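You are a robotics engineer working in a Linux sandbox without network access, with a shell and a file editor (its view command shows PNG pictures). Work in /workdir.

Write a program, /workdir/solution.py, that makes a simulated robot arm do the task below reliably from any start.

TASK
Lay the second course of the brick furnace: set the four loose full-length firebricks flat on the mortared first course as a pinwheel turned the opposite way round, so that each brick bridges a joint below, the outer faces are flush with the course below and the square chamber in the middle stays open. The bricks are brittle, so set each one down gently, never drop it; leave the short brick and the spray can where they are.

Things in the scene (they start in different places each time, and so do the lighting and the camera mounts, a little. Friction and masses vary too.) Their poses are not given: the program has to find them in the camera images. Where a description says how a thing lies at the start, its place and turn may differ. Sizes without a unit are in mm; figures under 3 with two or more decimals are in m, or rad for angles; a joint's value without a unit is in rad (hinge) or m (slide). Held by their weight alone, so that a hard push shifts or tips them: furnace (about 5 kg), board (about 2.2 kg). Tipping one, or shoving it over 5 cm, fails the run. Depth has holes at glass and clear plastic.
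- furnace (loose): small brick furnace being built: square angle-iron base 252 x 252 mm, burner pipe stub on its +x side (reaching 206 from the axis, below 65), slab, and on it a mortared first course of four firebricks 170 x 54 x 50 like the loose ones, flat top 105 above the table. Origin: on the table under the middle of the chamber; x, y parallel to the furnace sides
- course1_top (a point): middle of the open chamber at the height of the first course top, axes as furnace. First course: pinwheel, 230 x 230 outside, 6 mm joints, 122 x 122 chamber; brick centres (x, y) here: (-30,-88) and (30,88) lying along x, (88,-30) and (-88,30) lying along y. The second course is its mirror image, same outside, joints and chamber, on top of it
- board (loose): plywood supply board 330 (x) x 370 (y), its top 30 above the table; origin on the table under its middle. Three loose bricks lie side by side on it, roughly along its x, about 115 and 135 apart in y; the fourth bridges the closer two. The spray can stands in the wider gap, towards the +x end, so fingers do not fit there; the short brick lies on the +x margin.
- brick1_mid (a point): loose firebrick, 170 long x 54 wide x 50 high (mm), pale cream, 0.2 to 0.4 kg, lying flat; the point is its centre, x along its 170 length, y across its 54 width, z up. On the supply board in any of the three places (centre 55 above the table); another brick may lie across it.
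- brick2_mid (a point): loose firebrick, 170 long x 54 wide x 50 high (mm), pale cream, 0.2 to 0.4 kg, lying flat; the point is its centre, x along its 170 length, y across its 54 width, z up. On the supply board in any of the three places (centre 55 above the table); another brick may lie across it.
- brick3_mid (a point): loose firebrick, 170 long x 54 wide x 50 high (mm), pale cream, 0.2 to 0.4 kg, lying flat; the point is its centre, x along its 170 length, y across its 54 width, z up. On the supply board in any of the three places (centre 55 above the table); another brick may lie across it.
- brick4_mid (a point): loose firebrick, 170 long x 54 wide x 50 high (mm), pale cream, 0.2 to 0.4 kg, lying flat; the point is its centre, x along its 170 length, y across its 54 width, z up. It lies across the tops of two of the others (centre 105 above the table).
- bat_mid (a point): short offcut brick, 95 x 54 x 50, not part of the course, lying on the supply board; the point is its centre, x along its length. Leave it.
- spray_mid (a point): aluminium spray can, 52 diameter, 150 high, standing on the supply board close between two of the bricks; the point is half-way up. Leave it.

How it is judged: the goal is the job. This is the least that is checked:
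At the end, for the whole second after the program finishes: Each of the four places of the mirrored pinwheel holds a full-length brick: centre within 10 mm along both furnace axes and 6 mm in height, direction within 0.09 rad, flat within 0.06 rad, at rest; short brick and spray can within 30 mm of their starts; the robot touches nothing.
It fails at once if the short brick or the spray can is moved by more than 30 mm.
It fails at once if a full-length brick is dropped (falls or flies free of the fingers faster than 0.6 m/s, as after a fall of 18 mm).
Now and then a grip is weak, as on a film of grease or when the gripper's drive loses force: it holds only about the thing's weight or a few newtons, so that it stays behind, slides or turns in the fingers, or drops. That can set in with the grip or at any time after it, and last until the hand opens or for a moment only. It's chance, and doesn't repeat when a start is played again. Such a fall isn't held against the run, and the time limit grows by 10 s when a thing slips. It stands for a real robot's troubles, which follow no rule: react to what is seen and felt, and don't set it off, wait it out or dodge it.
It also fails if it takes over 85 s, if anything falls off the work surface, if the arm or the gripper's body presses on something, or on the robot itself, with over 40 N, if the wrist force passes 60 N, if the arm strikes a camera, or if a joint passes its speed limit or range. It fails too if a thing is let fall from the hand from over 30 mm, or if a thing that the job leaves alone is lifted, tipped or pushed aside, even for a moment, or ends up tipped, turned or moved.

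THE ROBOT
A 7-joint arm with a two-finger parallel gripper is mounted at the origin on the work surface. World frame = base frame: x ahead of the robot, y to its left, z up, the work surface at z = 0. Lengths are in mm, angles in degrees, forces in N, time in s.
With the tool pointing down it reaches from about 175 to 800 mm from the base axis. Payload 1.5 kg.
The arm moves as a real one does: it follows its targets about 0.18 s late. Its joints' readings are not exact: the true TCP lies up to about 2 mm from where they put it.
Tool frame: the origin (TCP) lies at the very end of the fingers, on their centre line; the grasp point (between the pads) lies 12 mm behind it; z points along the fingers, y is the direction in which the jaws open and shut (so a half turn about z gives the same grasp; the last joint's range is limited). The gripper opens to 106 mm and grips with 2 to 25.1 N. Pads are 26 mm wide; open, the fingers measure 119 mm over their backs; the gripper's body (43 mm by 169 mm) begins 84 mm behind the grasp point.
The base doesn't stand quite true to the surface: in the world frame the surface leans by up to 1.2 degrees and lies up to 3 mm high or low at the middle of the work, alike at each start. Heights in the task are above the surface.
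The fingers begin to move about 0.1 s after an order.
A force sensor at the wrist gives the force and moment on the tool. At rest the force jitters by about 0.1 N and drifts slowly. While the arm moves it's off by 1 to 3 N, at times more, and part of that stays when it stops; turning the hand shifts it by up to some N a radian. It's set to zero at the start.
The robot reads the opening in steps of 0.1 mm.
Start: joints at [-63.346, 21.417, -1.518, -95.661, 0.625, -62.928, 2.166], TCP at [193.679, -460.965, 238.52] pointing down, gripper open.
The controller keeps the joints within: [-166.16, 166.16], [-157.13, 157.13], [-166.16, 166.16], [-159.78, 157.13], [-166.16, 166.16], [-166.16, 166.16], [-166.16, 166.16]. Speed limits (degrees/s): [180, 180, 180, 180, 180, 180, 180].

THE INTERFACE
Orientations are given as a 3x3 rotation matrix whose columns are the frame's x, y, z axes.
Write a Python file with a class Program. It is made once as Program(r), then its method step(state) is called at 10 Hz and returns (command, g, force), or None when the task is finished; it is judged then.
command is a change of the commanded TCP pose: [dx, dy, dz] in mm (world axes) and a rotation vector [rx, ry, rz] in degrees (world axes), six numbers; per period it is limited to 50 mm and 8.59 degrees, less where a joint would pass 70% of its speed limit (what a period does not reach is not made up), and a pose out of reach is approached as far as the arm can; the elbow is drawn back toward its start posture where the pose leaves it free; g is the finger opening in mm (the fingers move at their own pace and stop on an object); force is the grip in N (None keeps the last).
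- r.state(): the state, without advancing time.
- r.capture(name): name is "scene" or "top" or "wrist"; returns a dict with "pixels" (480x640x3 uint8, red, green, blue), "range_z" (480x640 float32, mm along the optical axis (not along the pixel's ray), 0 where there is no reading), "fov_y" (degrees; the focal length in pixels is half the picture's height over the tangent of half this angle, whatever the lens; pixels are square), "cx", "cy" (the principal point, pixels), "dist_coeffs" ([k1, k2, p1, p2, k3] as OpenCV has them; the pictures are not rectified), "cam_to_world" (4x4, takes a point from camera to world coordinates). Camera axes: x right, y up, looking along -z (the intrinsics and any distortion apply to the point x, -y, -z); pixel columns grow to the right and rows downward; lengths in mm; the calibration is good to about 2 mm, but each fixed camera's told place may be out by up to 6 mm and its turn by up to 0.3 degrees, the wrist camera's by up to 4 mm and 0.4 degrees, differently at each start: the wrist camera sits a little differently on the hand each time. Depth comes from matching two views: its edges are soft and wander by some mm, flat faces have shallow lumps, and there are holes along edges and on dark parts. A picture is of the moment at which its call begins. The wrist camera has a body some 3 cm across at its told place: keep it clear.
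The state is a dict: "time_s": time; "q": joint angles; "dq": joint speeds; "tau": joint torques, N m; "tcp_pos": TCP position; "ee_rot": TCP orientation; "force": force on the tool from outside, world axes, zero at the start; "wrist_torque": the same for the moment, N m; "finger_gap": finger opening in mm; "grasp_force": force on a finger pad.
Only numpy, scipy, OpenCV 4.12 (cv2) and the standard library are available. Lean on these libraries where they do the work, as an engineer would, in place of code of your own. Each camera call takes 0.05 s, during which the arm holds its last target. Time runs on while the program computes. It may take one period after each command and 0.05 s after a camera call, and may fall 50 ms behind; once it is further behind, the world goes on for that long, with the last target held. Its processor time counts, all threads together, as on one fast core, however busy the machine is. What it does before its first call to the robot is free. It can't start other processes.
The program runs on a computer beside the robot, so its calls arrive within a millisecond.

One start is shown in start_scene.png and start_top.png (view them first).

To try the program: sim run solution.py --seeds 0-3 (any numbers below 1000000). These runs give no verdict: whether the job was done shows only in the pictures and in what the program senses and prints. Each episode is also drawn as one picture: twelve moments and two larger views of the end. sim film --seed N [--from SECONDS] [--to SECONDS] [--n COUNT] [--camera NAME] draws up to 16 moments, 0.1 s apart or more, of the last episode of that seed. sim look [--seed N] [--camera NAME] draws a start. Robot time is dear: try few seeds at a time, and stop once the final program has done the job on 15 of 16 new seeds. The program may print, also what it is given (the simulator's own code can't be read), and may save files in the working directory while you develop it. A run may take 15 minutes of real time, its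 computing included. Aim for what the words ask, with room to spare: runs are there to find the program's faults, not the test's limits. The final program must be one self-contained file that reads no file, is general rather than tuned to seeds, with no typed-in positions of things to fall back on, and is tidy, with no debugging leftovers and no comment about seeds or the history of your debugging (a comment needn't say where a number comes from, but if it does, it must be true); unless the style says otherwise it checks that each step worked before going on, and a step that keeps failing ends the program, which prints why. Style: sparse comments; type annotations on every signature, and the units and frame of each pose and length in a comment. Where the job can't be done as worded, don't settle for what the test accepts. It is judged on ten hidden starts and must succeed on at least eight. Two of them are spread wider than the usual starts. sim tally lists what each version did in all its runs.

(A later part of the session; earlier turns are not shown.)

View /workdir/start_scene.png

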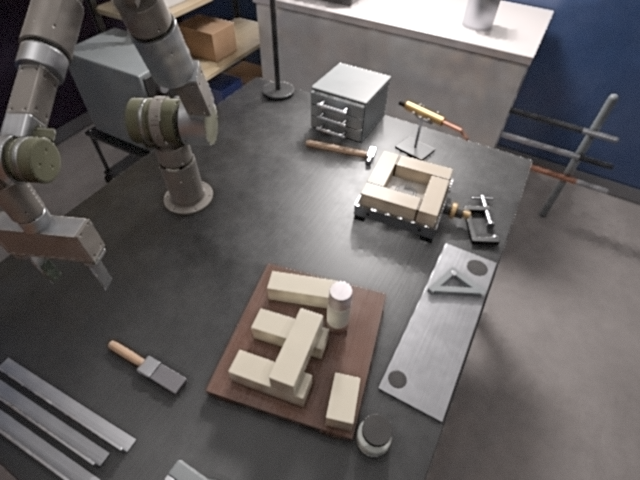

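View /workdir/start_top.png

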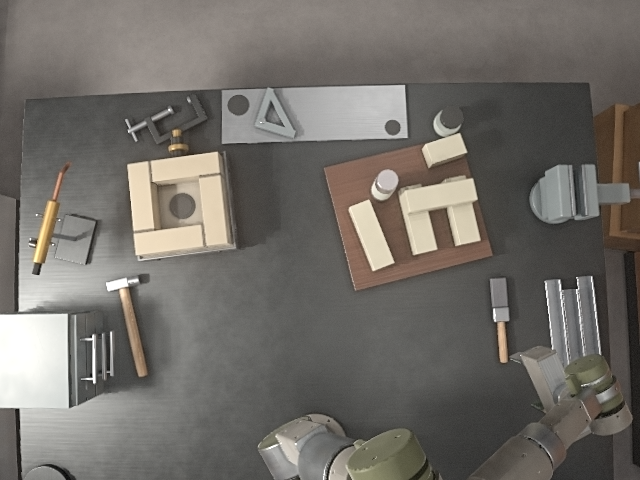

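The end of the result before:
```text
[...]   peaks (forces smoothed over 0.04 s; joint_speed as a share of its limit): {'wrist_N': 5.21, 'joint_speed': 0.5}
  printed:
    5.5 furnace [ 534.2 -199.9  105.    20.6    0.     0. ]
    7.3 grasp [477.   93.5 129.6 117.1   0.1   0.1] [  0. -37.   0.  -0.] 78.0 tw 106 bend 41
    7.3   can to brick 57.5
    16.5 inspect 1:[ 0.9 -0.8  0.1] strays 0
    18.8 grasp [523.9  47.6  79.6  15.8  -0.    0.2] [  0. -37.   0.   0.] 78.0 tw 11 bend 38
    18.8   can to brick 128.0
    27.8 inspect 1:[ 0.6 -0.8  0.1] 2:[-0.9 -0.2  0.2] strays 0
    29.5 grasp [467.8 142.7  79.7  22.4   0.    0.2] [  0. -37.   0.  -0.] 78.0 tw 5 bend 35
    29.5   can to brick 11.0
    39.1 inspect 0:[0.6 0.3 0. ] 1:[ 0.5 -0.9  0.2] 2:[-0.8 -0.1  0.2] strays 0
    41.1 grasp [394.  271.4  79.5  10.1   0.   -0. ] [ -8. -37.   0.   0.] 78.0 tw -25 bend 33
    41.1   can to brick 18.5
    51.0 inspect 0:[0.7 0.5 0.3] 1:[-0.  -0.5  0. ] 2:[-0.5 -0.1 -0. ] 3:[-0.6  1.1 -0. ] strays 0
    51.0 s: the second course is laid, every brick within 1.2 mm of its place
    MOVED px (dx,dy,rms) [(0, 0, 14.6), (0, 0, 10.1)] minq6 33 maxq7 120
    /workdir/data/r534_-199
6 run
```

```bash
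cd /workdir; sed -n 1,140p solution.py; echo ......; sed -n '/^class Program/,$p' solution.py | head -230; awk 'length>120{print FILENAME":"NR}' solution.py
```

```bash
cd /workdir; sed -n '/def pick(/,$p' solution.py
```

```text
"""Lay the second course of the brick furnace as a mirrored pinwheel.

Lengths are in mm, angles in degrees, forces in N, times in s. A pose is a 4x4 matrix.
Unless noted, poses and points are in the table frame: the world frame, levelled so that the
work surface is z = 0. A brick's pose is the middle of its upper face, x along it, z out of it.
"""
from __future__ import annotations

import itertools
from typing import Any, Callable, Generator, NamedTuple

import cv2
import numpy as np
from scipy.optimize import least_squares
from scipy.spatial import KDTree
from scipy.spatial.transform import Rotation

Array = np.ndarray
Steps = Generator[Array, None, Any]

PERIOD = 0.1
TIME_LIMIT = 85.0
MAX_MISHAPS = 6

LENGTH, WIDTH, HEIGHT = 170.0, 54.0, 50.0  # brick, mm
OUTSIDE, CHAMBER = 230.0, 122.0  # sides of a course, mm
COURSE_TOP, CAN_TOP = 105.0, 180.0  # mm above the table
CAN_RADIUS = 26.0  # mm
HEADROOM = 20.0  # mm between a carried brick and the tallest thing below
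HOVER = HEIGHT + 14.0  # mm over its place at which a brick clears its neighbours
LOOK_HEIGHT = 150.0  # TCP above the face looked at, mm
TIP_ANGLE = 54.0  # roll at which a brick on its side leans well past its edge
GRASP_POINT = 12.0  # mm behind the TCP
MAX_OFFSET = 35.0  # mm from its middle beyond which a brick would turn in the fingers
FULL_GAP = 106.0  # mm
LIGHT_GRIP, FIRM_GRIP = 16.0, 25.0
EDGE_INSET = 2.0  # mm by which soft depth edges shrink a face seen from above
TOP_SPEED = 450.0  # mm/s
MIN_BEND = 12.0  # of the wrist
MAX_TWIST = 145.0  # hand yaw away from the arm's azimuth
SHOULDER, UPPER_ARM, FOREARM, HAND = 287.0, 467.0, 373.0, 314.0  # arm links, mm
MAX_STRETCH = 805.0  # shoulder to wrist, mm

DOWN = np.diag([1.0, -1.0, -1.0, 1.0])  # tool pointing down, in a frame with z up
inv = np.linalg.inv


class Mishap(Exception):
    """A step went wrong and can be tried again."""


class LeftBehind(Mishap):
    """The brick was not taken along, and lies at about the pose `brick`."""

    def __init__(self, reason: str, brick: Array) -> None:
        super().__init__(reason)
        self.brick = brick


class GiveUp(Exception):
    """The job cannot be finished."""


def pose(x: float = 0, y: float = 0, z: float = 0,
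         yaw: float = 0, pitch: float = 0, roll: float = 0) -> Array:
    out = np.eye(4)
    out[:3, :3] = Rotation.from_euler("ZYX", [yaw, pitch, roll], degrees=True).as_matrix()
    out[:3, 3] = x, y, z
    return out


def apply(frame: Array, points: Array) -> Array:
    frame = frame.astype(np.float32)
    return (points.reshape(-1, 3) @ frame[:3, :3].T + frame[:3, 3]).reshape(points.shape)


def wrap(angle: float, span: float = 360.0) -> float:
    return (angle + span / 2) % span - span / 2


def bearing(vector: Array) -> float:
    return float(np.degrees(np.arctan2(vector[1], vector[0])))


def tilt(frame: Array) -> float:
    return float(np.degrees(np.arccos(min(1.0, abs(frame[2, 2])))))


def spacing(a: Array, b: Array) -> float:
    """Horizontal distance between two poses, mm."""
    return float(np.linalg.norm(a[:2, 3] - b[:2, 3]))


def twist(tool: Array) -> float:
    return wrap(bearing(tool[:, 0]) - bearing(tool[:, 3]))


def coordinates(tool: Array) -> Array:
    """Tool pose as x, y, z (mm) and yaw, pitch, roll, the yaw unwrapped as the last joint goes."""
    _, pitch, roll = Rotation.from_matrix((tool @ DOWN)[:3, :3]).as_euler("ZYX", degrees=True)
    return np.r_[tool[:3, 3], bearing(tool[:, 3]) + twist(tool), pitch, roll]


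def wrist(tool: Array) -> Array:
    """From the shoulder to the wrist, mm."""
    return tool[:3, 3] - HAND * tool[:3, 2] - [0, 0, SHOULDER]


def stretch(tool: Array) -> float:
    return float(np.linalg.norm(wrist(tool)))


def wrist_bend(tool: Array) -> float:
    """Angle between forearm and hand; near zero the wrist is singular and the arm loses its path."""
    to_wrist = wrist(tool)
    span = np.linalg.norm(to_wrist)
    fold = np.arccos(np.clip((FOREARM ** 2 + span ** 2 - UPPER_ARM ** 2) / (2 * FOREARM * span), -1, 1))
    outward, sideways, up = pose(yaw=-bearing(to_wrist))[:3, :3] @ tool[:3, 2]
    droop = np.arcsin(to_wrist[2] / span) - fold - np.arctan2(up, outward)
    return float(np.degrees(np.hypot(max(droop, 0), np.arcsin(sideways))))


def within_reach(tool: Array) -> Array:
    tool = tool.copy()
    while stretch(tool) > MAX_STRETCH - 15:
        tool[:2, 3] *= 0.99
    return tool


def cruise_time(start: Array, end: Array, speed: float) -> float:
    """Time between two sets of tool coordinates at `speed` (mm/s), sparing the joints."""
    way = np.linspace(start, end, 7)
    tools = [pose(*c) @ DOWN for c in way]
    wrists = np.array([wrist(tool) for tool in tools])
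    span = np.linalg.norm(wrists, axis=1)
    cosine = (span ** 2 - UPPER_ARM ** 2 - FOREARM ** 2) / (2 * UPPER_ARM * FOREARM)
    elbow = np.degrees(np.arccos(np.clip(cosine, -1, 1)))
    azimuth = np.array([bearing(w) for w in wrists])
    joints = 6 * np.abs(np.diff([elbow, azimuth, way[:, 3] - azimuth])).max()
    joints *= 1 + np.abs(way[:, 4:]).max() / 60  # a tilted hand spins its wrist joints faster
......
class Program:
    def __init__(self, r: Any) -> None:
        self.robot = r
        self.state: dict = {}
        self.table = np.eye(4)  # world frame
        self.mount = np.eye(4)  # wrist camera in the tool frame
        self.top_fix = np.eye(4)  # from the top camera's world frame to the table frame
        self.target = np.zeros(6)  # commanded tool coordinates
        self.gap = FULL_GAP
        self.opening = FULL_GAP  # finger opening that fits beside the current brick, mm
        self.grip = LIGHT_GRIP
        self.held: Array | None = None  # brick pose in the tool frame
        self.lenses: dict[str, Lens] = {}
        self.furnace = np.eye(4)  # middle of the first course's top
        self.colour = np.zeros(3)
        self.tall = np.zeros((0, 3))
        self.clutter = np.zeros((0, 3))
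        self.slots: list[Array] = []  # brick poses of the second course, x toward the corner end
        self.laid: dict[int, Array] = {}  # measured brick pose by slot
        self.strays = np.zeros((0, 3))  # points on whatever else lies on the first course
        self.ceiling = CAN_TOP  # height of the tallest thing the hand travels over, mm
        self.steps = self.job()

    def step(self, state: dict) -> tuple[Array, float, float] | None:
        self.state = state
        try:
            return next(self.steps), self.gap, self.grip
        except StopIteration:
            return None
        except (GiveUp, Mishap) as reason:
            print(f"Stopped: {reason}")
            return None

    # Motion

    def tool(self) -> Array:
        world = np.eye(4)
        world[:3, :3], world[:3, 3] = self.state["ee_rot"], self.state["tcp_pos"]
        return inv(self.table) @ world

    def commanded(self) -> Array:
        return pose(*self.target) @ DOWN

    def command(self, target: Array) -> Steps:
        old = self.table @ self.commanded()
        self.target = target
        new = self.table @ self.commanded()
        turn = Rotation.from_matrix(new[:3, :3] @ old[:3, :3].T).as_rotvec(degrees=True)
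        yield np.r_[new[:3, 3] - old[:3, 3], turn]
        if self.held is not None:
            if self.state["finger_gap"] < HEIGHT - 6:
                self.held = None
                if self.target[2] < self.tool()[2, 3] - 3:
                    yield from self.back_off(10)
                raise Mishap("the brick slipped out of the fingers")
            if self.state["grasp_force"] < 0.9 * LIGHT_GRIP:
                self.grip = FIRM_GRIP

    def back_off(self, height: float) -> Steps:
        """Call off the motion still under way and rise by `height` mm."""
        yield from self.command(coordinates(pose(z=height) @ self.tool()))

    def wait(self, periods: int) -> Steps:
        for _ in range(periods):
            yield from self.command(self.target)

    def move(self, *waypoints: Array, speed: float = TOP_SPEED, max_push: float = 25.0) -> Steps:
        """Follow straight legs through tool poses with rounded corners; stop on a collision."""
        ramp_time, overlap = 0.36, 0.22
        start, force = self.target, self.state["force"]
        legs, here, begin, finish = [], start, 0.0, 0.0
        for there in map(coordinates, waypoints):
            cruise = cruise_time(here, there, speed)
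            ramp = min(ramp_time, np.sqrt(cruise * ramp_time * speed / TOP_SPEED))
            cruise = max(cruise, ramp)
            legs.append((there - here, begin, cruise, ramp))
            finish = max(finish, begin + cruise + ramp)
            here, begin = there, finish - min(overlap, ramp)

        def progress(t: float, cruise: float, ramp: float) -> float:
            s = np.maximum(t - np.array([0, ramp, cruise, cruise + ramp]), 0) ** 2
            return (s[0] - s[1] - s[2] + s[3]) / (2 * ramp * cruise)

        periods = int(np.ceil(finish / PERIOD))
        for t in np.linspace(0, finish, periods + 1)[1:]:
            yield from self.command(start + sum(d * progress(t - t0, c, r) for d, t0, c, r in legs))
            if np.linalg.norm(self.state["force"] - force) > max_push:
                yield from self.back_off(3)
                raise Mishap("the hand ran into something")

    def settle(self, creep: float = 1.0) -> Steps:
        """Wait until the hand moves less than `creep` mm in a period."""
        for count in range(10):
            before = coordinates(self.tool())
            yield from self.wait(1)
            if count and np.linalg.norm((coordinates(self.tool()) - before) * [1, 1, 1, 2, 2, 2]) < creep:
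                return

    def arrive(self) -> Steps:
        """Come to rest, making up for whatever motion the controller has cut off."""
        goal = self.commanded()
        for _ in range(3):
            yield from self.settle()
            if np.linalg.norm(coordinates(self.tool()) - self.target) < 1.5:
                return
            yield from self.settle(0.3)
            self.target = coordinates(self.tool())
            yield from self.move(goal)
        raise Mishap("the arm cannot reach its target")

    def raised(self, height: float) -> Array:
        """The commanded tool pose, lifted to at least `height` mm."""
        return pose(z=max(height - self.target[2], 0)) @ self.commanded()

    # Perception

    def capture(self, name: str) -> View:
        """A picture with its points in the tool frame (wrist camera) or the world frame."""
        shot = self.robot.capture(name)
        if name not in self.lenses:
            self.lenses[name] = Lens(shot, 2 if name == "wrist" else 1)
        lens = self.lenses[name]
        depth, colour = (np.ascontiguousarray(shot[key][::lens.stride, ::lens.stride]) for key in ("range_z", "pixels"))
        depth = np.where(depth > 0, depth, cv2.medianBlur(depth, 3))
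        points = lens.rays * np.where(depth > 0, depth, np.float32("nan"))[..., None]
        view = View(points, depth, colour, shot["pixels"][..., 1].astype(np.float32), lens, np.eye(4))
        return view.moved(self.mount if name == "wrist" else shot["cam_to_world"])

    def wrist_view(self) -> View:
        self.state = self.robot.state()
        return self.capture("wrist").moved(self.tool())

    def loose_pixels(self, view: View) -> Array:
        """Brick-coloured pixels that belong to neither the first course nor a laid brick."""
        z = view.points[..., 2]
        mask = (z > 15) & (z < 235) & (np.hypot(view.points[..., 0], view.points[..., 1]) < 900)
        mask &= view.colour[..., 1] > 0.45 * self.colour[1]
        points, ratio = view.points[mask], (view.colour[mask] + 1.0) / self.colour
        keep = (ratio[:, 1] > 0.92 * ratio[:, 0]) & (ratio[:, 2] < 1.22 * ratio[:, 0])
        local = apply(inv(self.furnace), points)
        keep &= ~((np.abs(course_outline(local) + 27) < 40) & (local[:, 2] < 7))
        for brick in self.laid.values():
            keep &= apart_from(brick, points, 4)
        mask[mask] = keep
        return mask

    def survey(self) -> Steps:
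        """Find the furnace from above, then calibrate the cameras on it."""
        self.state = self.robot.state()
        self.mount = inv(self.tool()) @ self.robot.capture("wrist")["cam_to_world"]
        top = self.capture("top")
        self.top_fix = inv(find_table(top))
        top = top.moved(self.top_fix)
        rough, self.colour = find_furnace(top)
        guess = inv(self.top_fix) @ rough
        yield from self.wait(1)
        self.target = coordinates(self.tool())

        tools, sights = [], []
        for turn in (-70, 70):
            above = pose(*guess[:2, 3], guess[2, 3] + 215, bearing(guess[:, 3]) + turn) @ DOWN
            yield from self.move(self.raised(260), within_reach(above))
            yield from self.arrive()
            face = fit_face(self.wrist_view(), guess, course_outline, (OUTSIDE, OUTSIDE))
            if face is None or face.cover < 0.9 or face.seen < 0.5:
                raise Mishap("the wrist camera does not find the first course")
            guess = face.pose
            tools.append(self.tool())
            sights.append(inv(self.tool()) @ face.pose)

        # The camera's mounting error turns with the hand, the furnace does not.
        def correction(p: Array) -> Array:
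            pivot = pose(*self.mount[:3, 3])
            return pivot @ pose(p[0], p[1], 0, 0, p[2], p[3]) @ inv(pivot)

        def mismatch(p: Array) -> Array:
            a, b = (tool @ correction(p) @ sight for tool, sight in zip(tools, sights))
            return np.r_[(a - b)[:2, 3], 300 * (a - b)[:2, 2], p * [0.05, 0.05, 0.8, 0.8]]

        fix = correction(least_squares(mismatch, np.zeros(4)).x)
        self.mount = fix @ self.mount
        both = np.array([tool @ fix @ sight for tool, sight in zip(tools, sights)])
        furnace = pose(*both[:, :3, 3].mean(axis=0))
        furnace[:3, :3] = Rotation.from_matrix(both[:, :3, :3]).mean().as_matrix()
        self.furnace = pose(*furnace[:2, 3], COURSE_TOP, bearing(furnace[:, 0]))
        self.table = furnace @ inv(self.furnace)
        self.target = coordinates(inv(self.table) @ self.commanded())
        shift = pose(*(self.furnace - rough)[:3, 3])
        self.top_fix = shift @ self.top_fix
        top = top.moved(shift)
        self.tall, self.clutter = find_tall_things(top), find_clutter(top)
        along, across = (OUTSIDE - LENGTH) / 2, (OUTSIDE - WIDTH) / 2
        self.slots = [self.furnace @ pose(yaw=90 * k) @ pose(along, -across, HEIGHT) for k in range(4)]

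    def inspect(self) -> Generator[Array, None, View]:
        """Look down on the furnace and note which places hold a well-laid brick."""
        yaw = bearing(self.furnace[:, 3]) + np.clip(twist(self.commanded()), -130, 130)
        above = pose(*self.furnace[:2, 3], COURSE_TOP + HEIGHT + 205, yaw) @ pose(-8) @ DOWN
        yield from self.move(self.raised(self.ceiling + 35), within_reach(above))
        self.gap = FULL_GAP
        yield from self.settle(2.5)
        view = self.wrist_view()
        limit = 4.5 if self.state["time_s"] < TIME_LIMIT - 12 else 8.0  # mm
        points = view.points[view.solid(10) & (view.points[..., 2] < self.target[2] - 25)]
        local = apply(inv(self.furnace), points)
        self.strays = points[(box_distance(local, OUTSIDE, OUTSIDE) < 10) & (local[:, 2] > 12)]
        self.ceiling = self.strays[:, 2].max(initial=CAN_TOP)
        self.laid = {}
        for index, slot in enumerate(self.slots):
            face = fit_brick(view, slot)
            if face is None:
                continue
            error = inv(slot) @ face.pose
            if (np.abs(error[:2, 3]).max() < limit and abs(bearing(error[:, 0])) < limit / 2
                    and abs(error[2, 3]) < 2.5 and tilt(error) < 2):
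                self.laid[index] = face.pose
                self.strays = self.strays[apart_from(face.pose, self.strays, 6)]
        return view

    def loose_bricks(self, close_up: View | None) -> Generator[Array, None, list[Array]]:
        """Bricks still to lay: those on the furnace, those fallen to the table, then from the top down.

        After a mishap, `close_up` shows the furnace, and every brick is searched for.
        """
        bricks = [] if close_up is None else find_bricks(close_up, self.loose_pixels(close_up))
        wanted = 1 if close_up is None else 4 - len(self.laid)
        for name, swing in (("top", 0), ("scene", 0), ("top", 50), ("top", -50)):
            if len(bricks) >= wanted or (bricks and swing < 0):
                break
            if swing:
```

```text
    def pick(self, guess: Array) -> Generator[Array, None, Array]:
        """Grip a brick, lift it a little and check that it came along; returns its pose when gripped."""
        brick, view = yield from self.look_at(guess)
        grasp, self.opening, pull = self.plan_grasp(brick, view)
        self.gap = self.opening
        back = np.array([0, 0, 1.0]) - grasp[2, 1] * grasp[:3, 1]  # upward, in the plane of the pads
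        over = pose(*back * 50) @ grasp
        lined_up = pose(z=max(self.target[2] - over[2, 3] - 25, 0)) @ over
        yield from self.move(lined_up, over, speed=350)
        if tilt(grasp) > 5 or wrist_bend(grasp) < 2 * MIN_BEND:
            yield from self.arrive()
        yield from self.move(grasp, speed=100, max_push=8)
        yield from self.arrive()
        self.gap, self.grip = 0.0, LIGHT_GRIP if spacing(grasp, brick) < 15 else FIRM_GRIP
        for _ in range(8):
            yield from self.wait(1)
            if self.state["grasp_force"] > 0.7 * self.grip:
                break
        if pull is not None:
            yield from self.move(pose(z=1.5) @ pull @ grasp, speed=100, max_push=15)
            yield from self.settle(2.0)
            yield from self.release()
            raise LeftBehind("the brick had to be drawn out for a better grip", pull @ brick)
        expected = inv(grasp) @ brick @ pose(yaw=0 if brick[:3, 0] @ grasp[:3, 0] > 0 else 180)
        if HEIGHT - 3 < self.state["finger_gap"] < WIDTH + 4:
            self.held = measure_held(self.capture("wrist"), expected)
        if self.held is None:
            raise Mishap("the fingers did not close on the brick")
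        source = grasp @ self.held
        yield from self.move(pose(*back * 18) @ grasp, speed=120)
        yield from self.wait(1)
        change = self.track_held()
        if change[2, 3] < -4 or tilt(change) > 15 or self.state["grasp_force"] < 0.9 * LIGHT_GRIP:
            yield from self.lower(source, (4,))
            yield from self.release()
            raise LeftBehind("the grip is too weak to lift the brick", brick)
        return source

    def choose_slot(self, source: Array) -> Array:
        """Brick pose in a free place, turned whichever way suits the arm and the fingers."""
        strays = self.strays[apart_from(source, self.strays, 8)]
        corner = (CHAMBER - OUTSIDE + LENGTH) / 2  # the next brick's side, mm along a slot
        options = []
        for index, flip in itertools.product(set(range(4)) - set(self.laid), (0, 180)):
            slot = self.slots[index]
            tool = slot @ pose(yaw=flip) @ inv(self.held)
            if (np.sum(brick_outline(apply(inv(slot), strays)) < 1) > 25 or abs(twist(tool)) > MAX_TWIST + 5
                    or stretch(pose(z=HOVER) @ tool) > MAX_STRETCH + 30):
                continue
            fingers = apply(inv(slot) @ tool, finger_points(self.opening))
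            cramped = (index + 1) % 4 in self.laid and fingers[fingers[:, 2] < 5, 0].max() > corner - 6
            turn = abs(coordinates(tool)[3] - self.target[3])
            singular = wrist_bend(tool) < 1.5 * MIN_BEND
            options.append(((cramped, singular, spacing(slot, source) > 40, turn), slot @ pose(yaw=flip)))
        if not options:
            raise Mishap("no free place on the furnace can be reached")
        return min(options, key=lambda option: option[0])[1]

    def release(self) -> Steps:
        self.held, self.gap = None, self.opening
        yield from self.wait(3)

    def offset(self, place: Array) -> tuple[float, float, float]:
        """How far the held brick is beside and above `place` (mm), and its tilt against it."""
        brick = self.tool() @ self.held
        return spacing(brick, place), brick[2, 3] - place[2, 3], tilt(inv(place) @ brick)

    def is_resting(self, place: Array) -> bool:
        _, above, slope = self.offset(place)
        return above < 1 and slope < 3

    def approach(self, place: Array, height: float) -> Steps:
        """Bring the held brick to `height` mm over `place`, following it as it shifts in the fingers."""
        for _ in range(4):
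            if tilt(self.held) > 55:
                raise GiveUp("the brick hangs too steeply in the fingers to be set down")
            try:
                yield from self.move(pose(z=height) @ place @ inv(self.held), speed=90, max_push=8)
            except Mishap:
                if self.held is None:
                    raise
            yield from self.arrive()
            self.track_held()
            beside, above, slope = self.offset(place)
            if self.is_resting(place) or (beside < 3 and slope < 3.5 and above < height + 4):
                return
        raise Mishap("the brick cannot be brought to its place")

    def lower(self, place: Array, heights: tuple[float, ...]) -> Steps:
        """Lower the held brick onto `place` by way of `heights` (mm) until it is felt to rest."""
        for height in heights:
            if not self.is_resting(place):
                yield from self.approach(place, height)
        if not self.is_resting(place):
            hanging = self.state["force"][2]
            start = (self.commanded() @ self.held)[2, 3] - place[2, 3]
            for height in np.arange(start - 1.5, -5, -0.75):
                yield from self.command(coordinates(pose(z=height) @ place @ inv(self.held)))
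                if self.state["force"][2] - hanging > (1.3 if height < 0 else 3.0):
                    break
        yield from self.command(np.r_[self.target[:2], self.tool()[2, 3], self.target[3:]])

    def carry(self, place: Array) -> Steps:
        """Carry the held brick over everything in the way to above `place`."""
        brick = self.commanded() @ self.held
        top = self.ceiling + HEADROOM + HEIGHT
        if spacing(brick, place) < 25:
            top = place[2, 3] + HOVER
        sag = LENGTH / 2 * abs(brick[2, 0]) + WIDTH / 2 * abs(brick[2, 1])
        yield from self.move(pose(z=max(top + sag - brick[2, 3], 0)) @ self.commanded(), speed=350)
        self.track_held()
        yield from self.move(pose(z=top - place[2, 3]) @ place @ inv(self.held))
        self.track_held()

    def deliver(self, place: Array) -> Steps:
        yield from self.carry(place)
        yield from self.lower(place, (HOVER, 4))
        yield from self.release()

    def free_spot(self) -> tuple[Array, int]:
        """A clear place on the table, x away from the robot, and the side (y) the hand can lean to."""
        low, high = KDTree(self.clutter[:, :2]), KDTree(self.clutter[self.clutter[:, 2] > 95, :2])
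        options = []
        for azimuth, radius, side in itertools.product(range(-50, 51, 10), (320, 360, 400), (-1, 1)):
            spot = pose(yaw=azimuth) @ pose(radius)
            ground = np.array([[x, side * y, 0] for x in (-85, 0, 85) for y in (-30, 40)] + [[0, side * 200, 0]])
            hand = np.array([[0, side * y, 0] for y in (100, 200, 300)])
            room = min(low.query(apply(spot, ground)[:, :2])[0].min(),
                       high.query(apply(spot, hand)[:, :2])[0].min() - 60)
            options.append((min(room, 60) + radius / 100, spot, side))
        room, spot, side = max(options, key=lambda option: option[0])
        if room < 20:
            raise Mishap("there is no clear place to turn the brick over")
        return spot, side

    def turn_over(self) -> Generator[Array, None, Array]:
        """Roll the held brick from its side onto its face on the table; returns its rough pose."""
        spot, side = self.free_spot()
        yield from self.carry(spot @ pose(z=WIDTH))
        on_edge = spot @ pose(roll=-side * TIP_ANGLE) @ pose(0, -side * HEIGHT / 2, WIDTH)
        yield from self.move(pose(z=HOVER) @ on_edge @ inv(self.held), speed=250)
        yield from self.lower(on_edge, (4,))
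        # The hand rises as the jaws open, so that the lower finger draws out level and eases the brick down.
        self.held, closed, start = None, self.state["finger_gap"], self.commanded()
        away = side * spot[:3, 1]
        for wider in np.arange(0, 29, 4.0):
            self.gap = closed + wider
            rise = min(wider + 2, 28) / 2 * np.sin(np.radians(TIP_ANGLE))
            yield from self.command(coordinates(pose(z=rise) @ pose(*away * (wider + 4) / 2) @ start))
        yield from self.move(pose(*away * 55) @ self.commanded(), speed=150)
        return spot @ pose(0, side * WIDTH / 2, HEIGHT)

    def lay(self, guess: Array) -> Steps:
        """Take the brick at about `guess` to a free place in the course."""
        for _ in range(5):
            source = None
            try:
                source = yield from self.pick(guess)
                if self.state["finger_gap"] > (WIDTH + HEIGHT) / 2:
                    yield from self.deliver(self.choose_slot(source))
                    return
                self.report("the brick lies on its side")
                guess = yield from self.turn_over()
            except LeftBehind as reason:
                self.report(reason)
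                guess = reason.brick
            except Mishap:
                if self.held is not None and source is not None:
                    yield from self.deliver(source)
                raise
        raise GiveUp("the brick cannot be picked up properly")

    def report(self, news: object) -> None:
        print(f"{self.state['time_s']:.1f} s: {news}")

    def job(self) -> Steps:
        yield from self.survey()
        close_up, mishaps, stuck = None, 0, 0
        while len(self.laid) < 4:
            count, trouble = len(self.laid), "a brick does not lie true"
            try:
                bricks = yield from self.loose_bricks(close_up)
                if not bricks:
                    raise GiveUp("no loose brick is to be seen lying so that it can be gripped")
                yield from self.lay(bricks[max(stuck - 1, 0) % len(bricks)])
            except Mishap as reason:
                trouble = str(reason)
                if self.held is not None:
                    raise GiveUp(f"{reason}, and the brick is still in the hand") from None
                yield from self.release()
            view = yield from self.inspect()
            if len(self.laid) > count:
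                close_up, stuck = view if len(self.strays) > 100 else None, 0
            else:
                close_up, stuck, mishaps = view, stuck + 1, mishaps + 1
                self.report(trouble)
                if mishaps > MAX_MISHAPS:
                    raise GiveUp(f"too many steps went wrong, the last because {trouble}")
        worst = max(spacing(brick, self.slots[index]) for index, brick in self.laid.items())
        self.report(f"the second course is laid, every brick within {worst:.1f} mm of its place")
```

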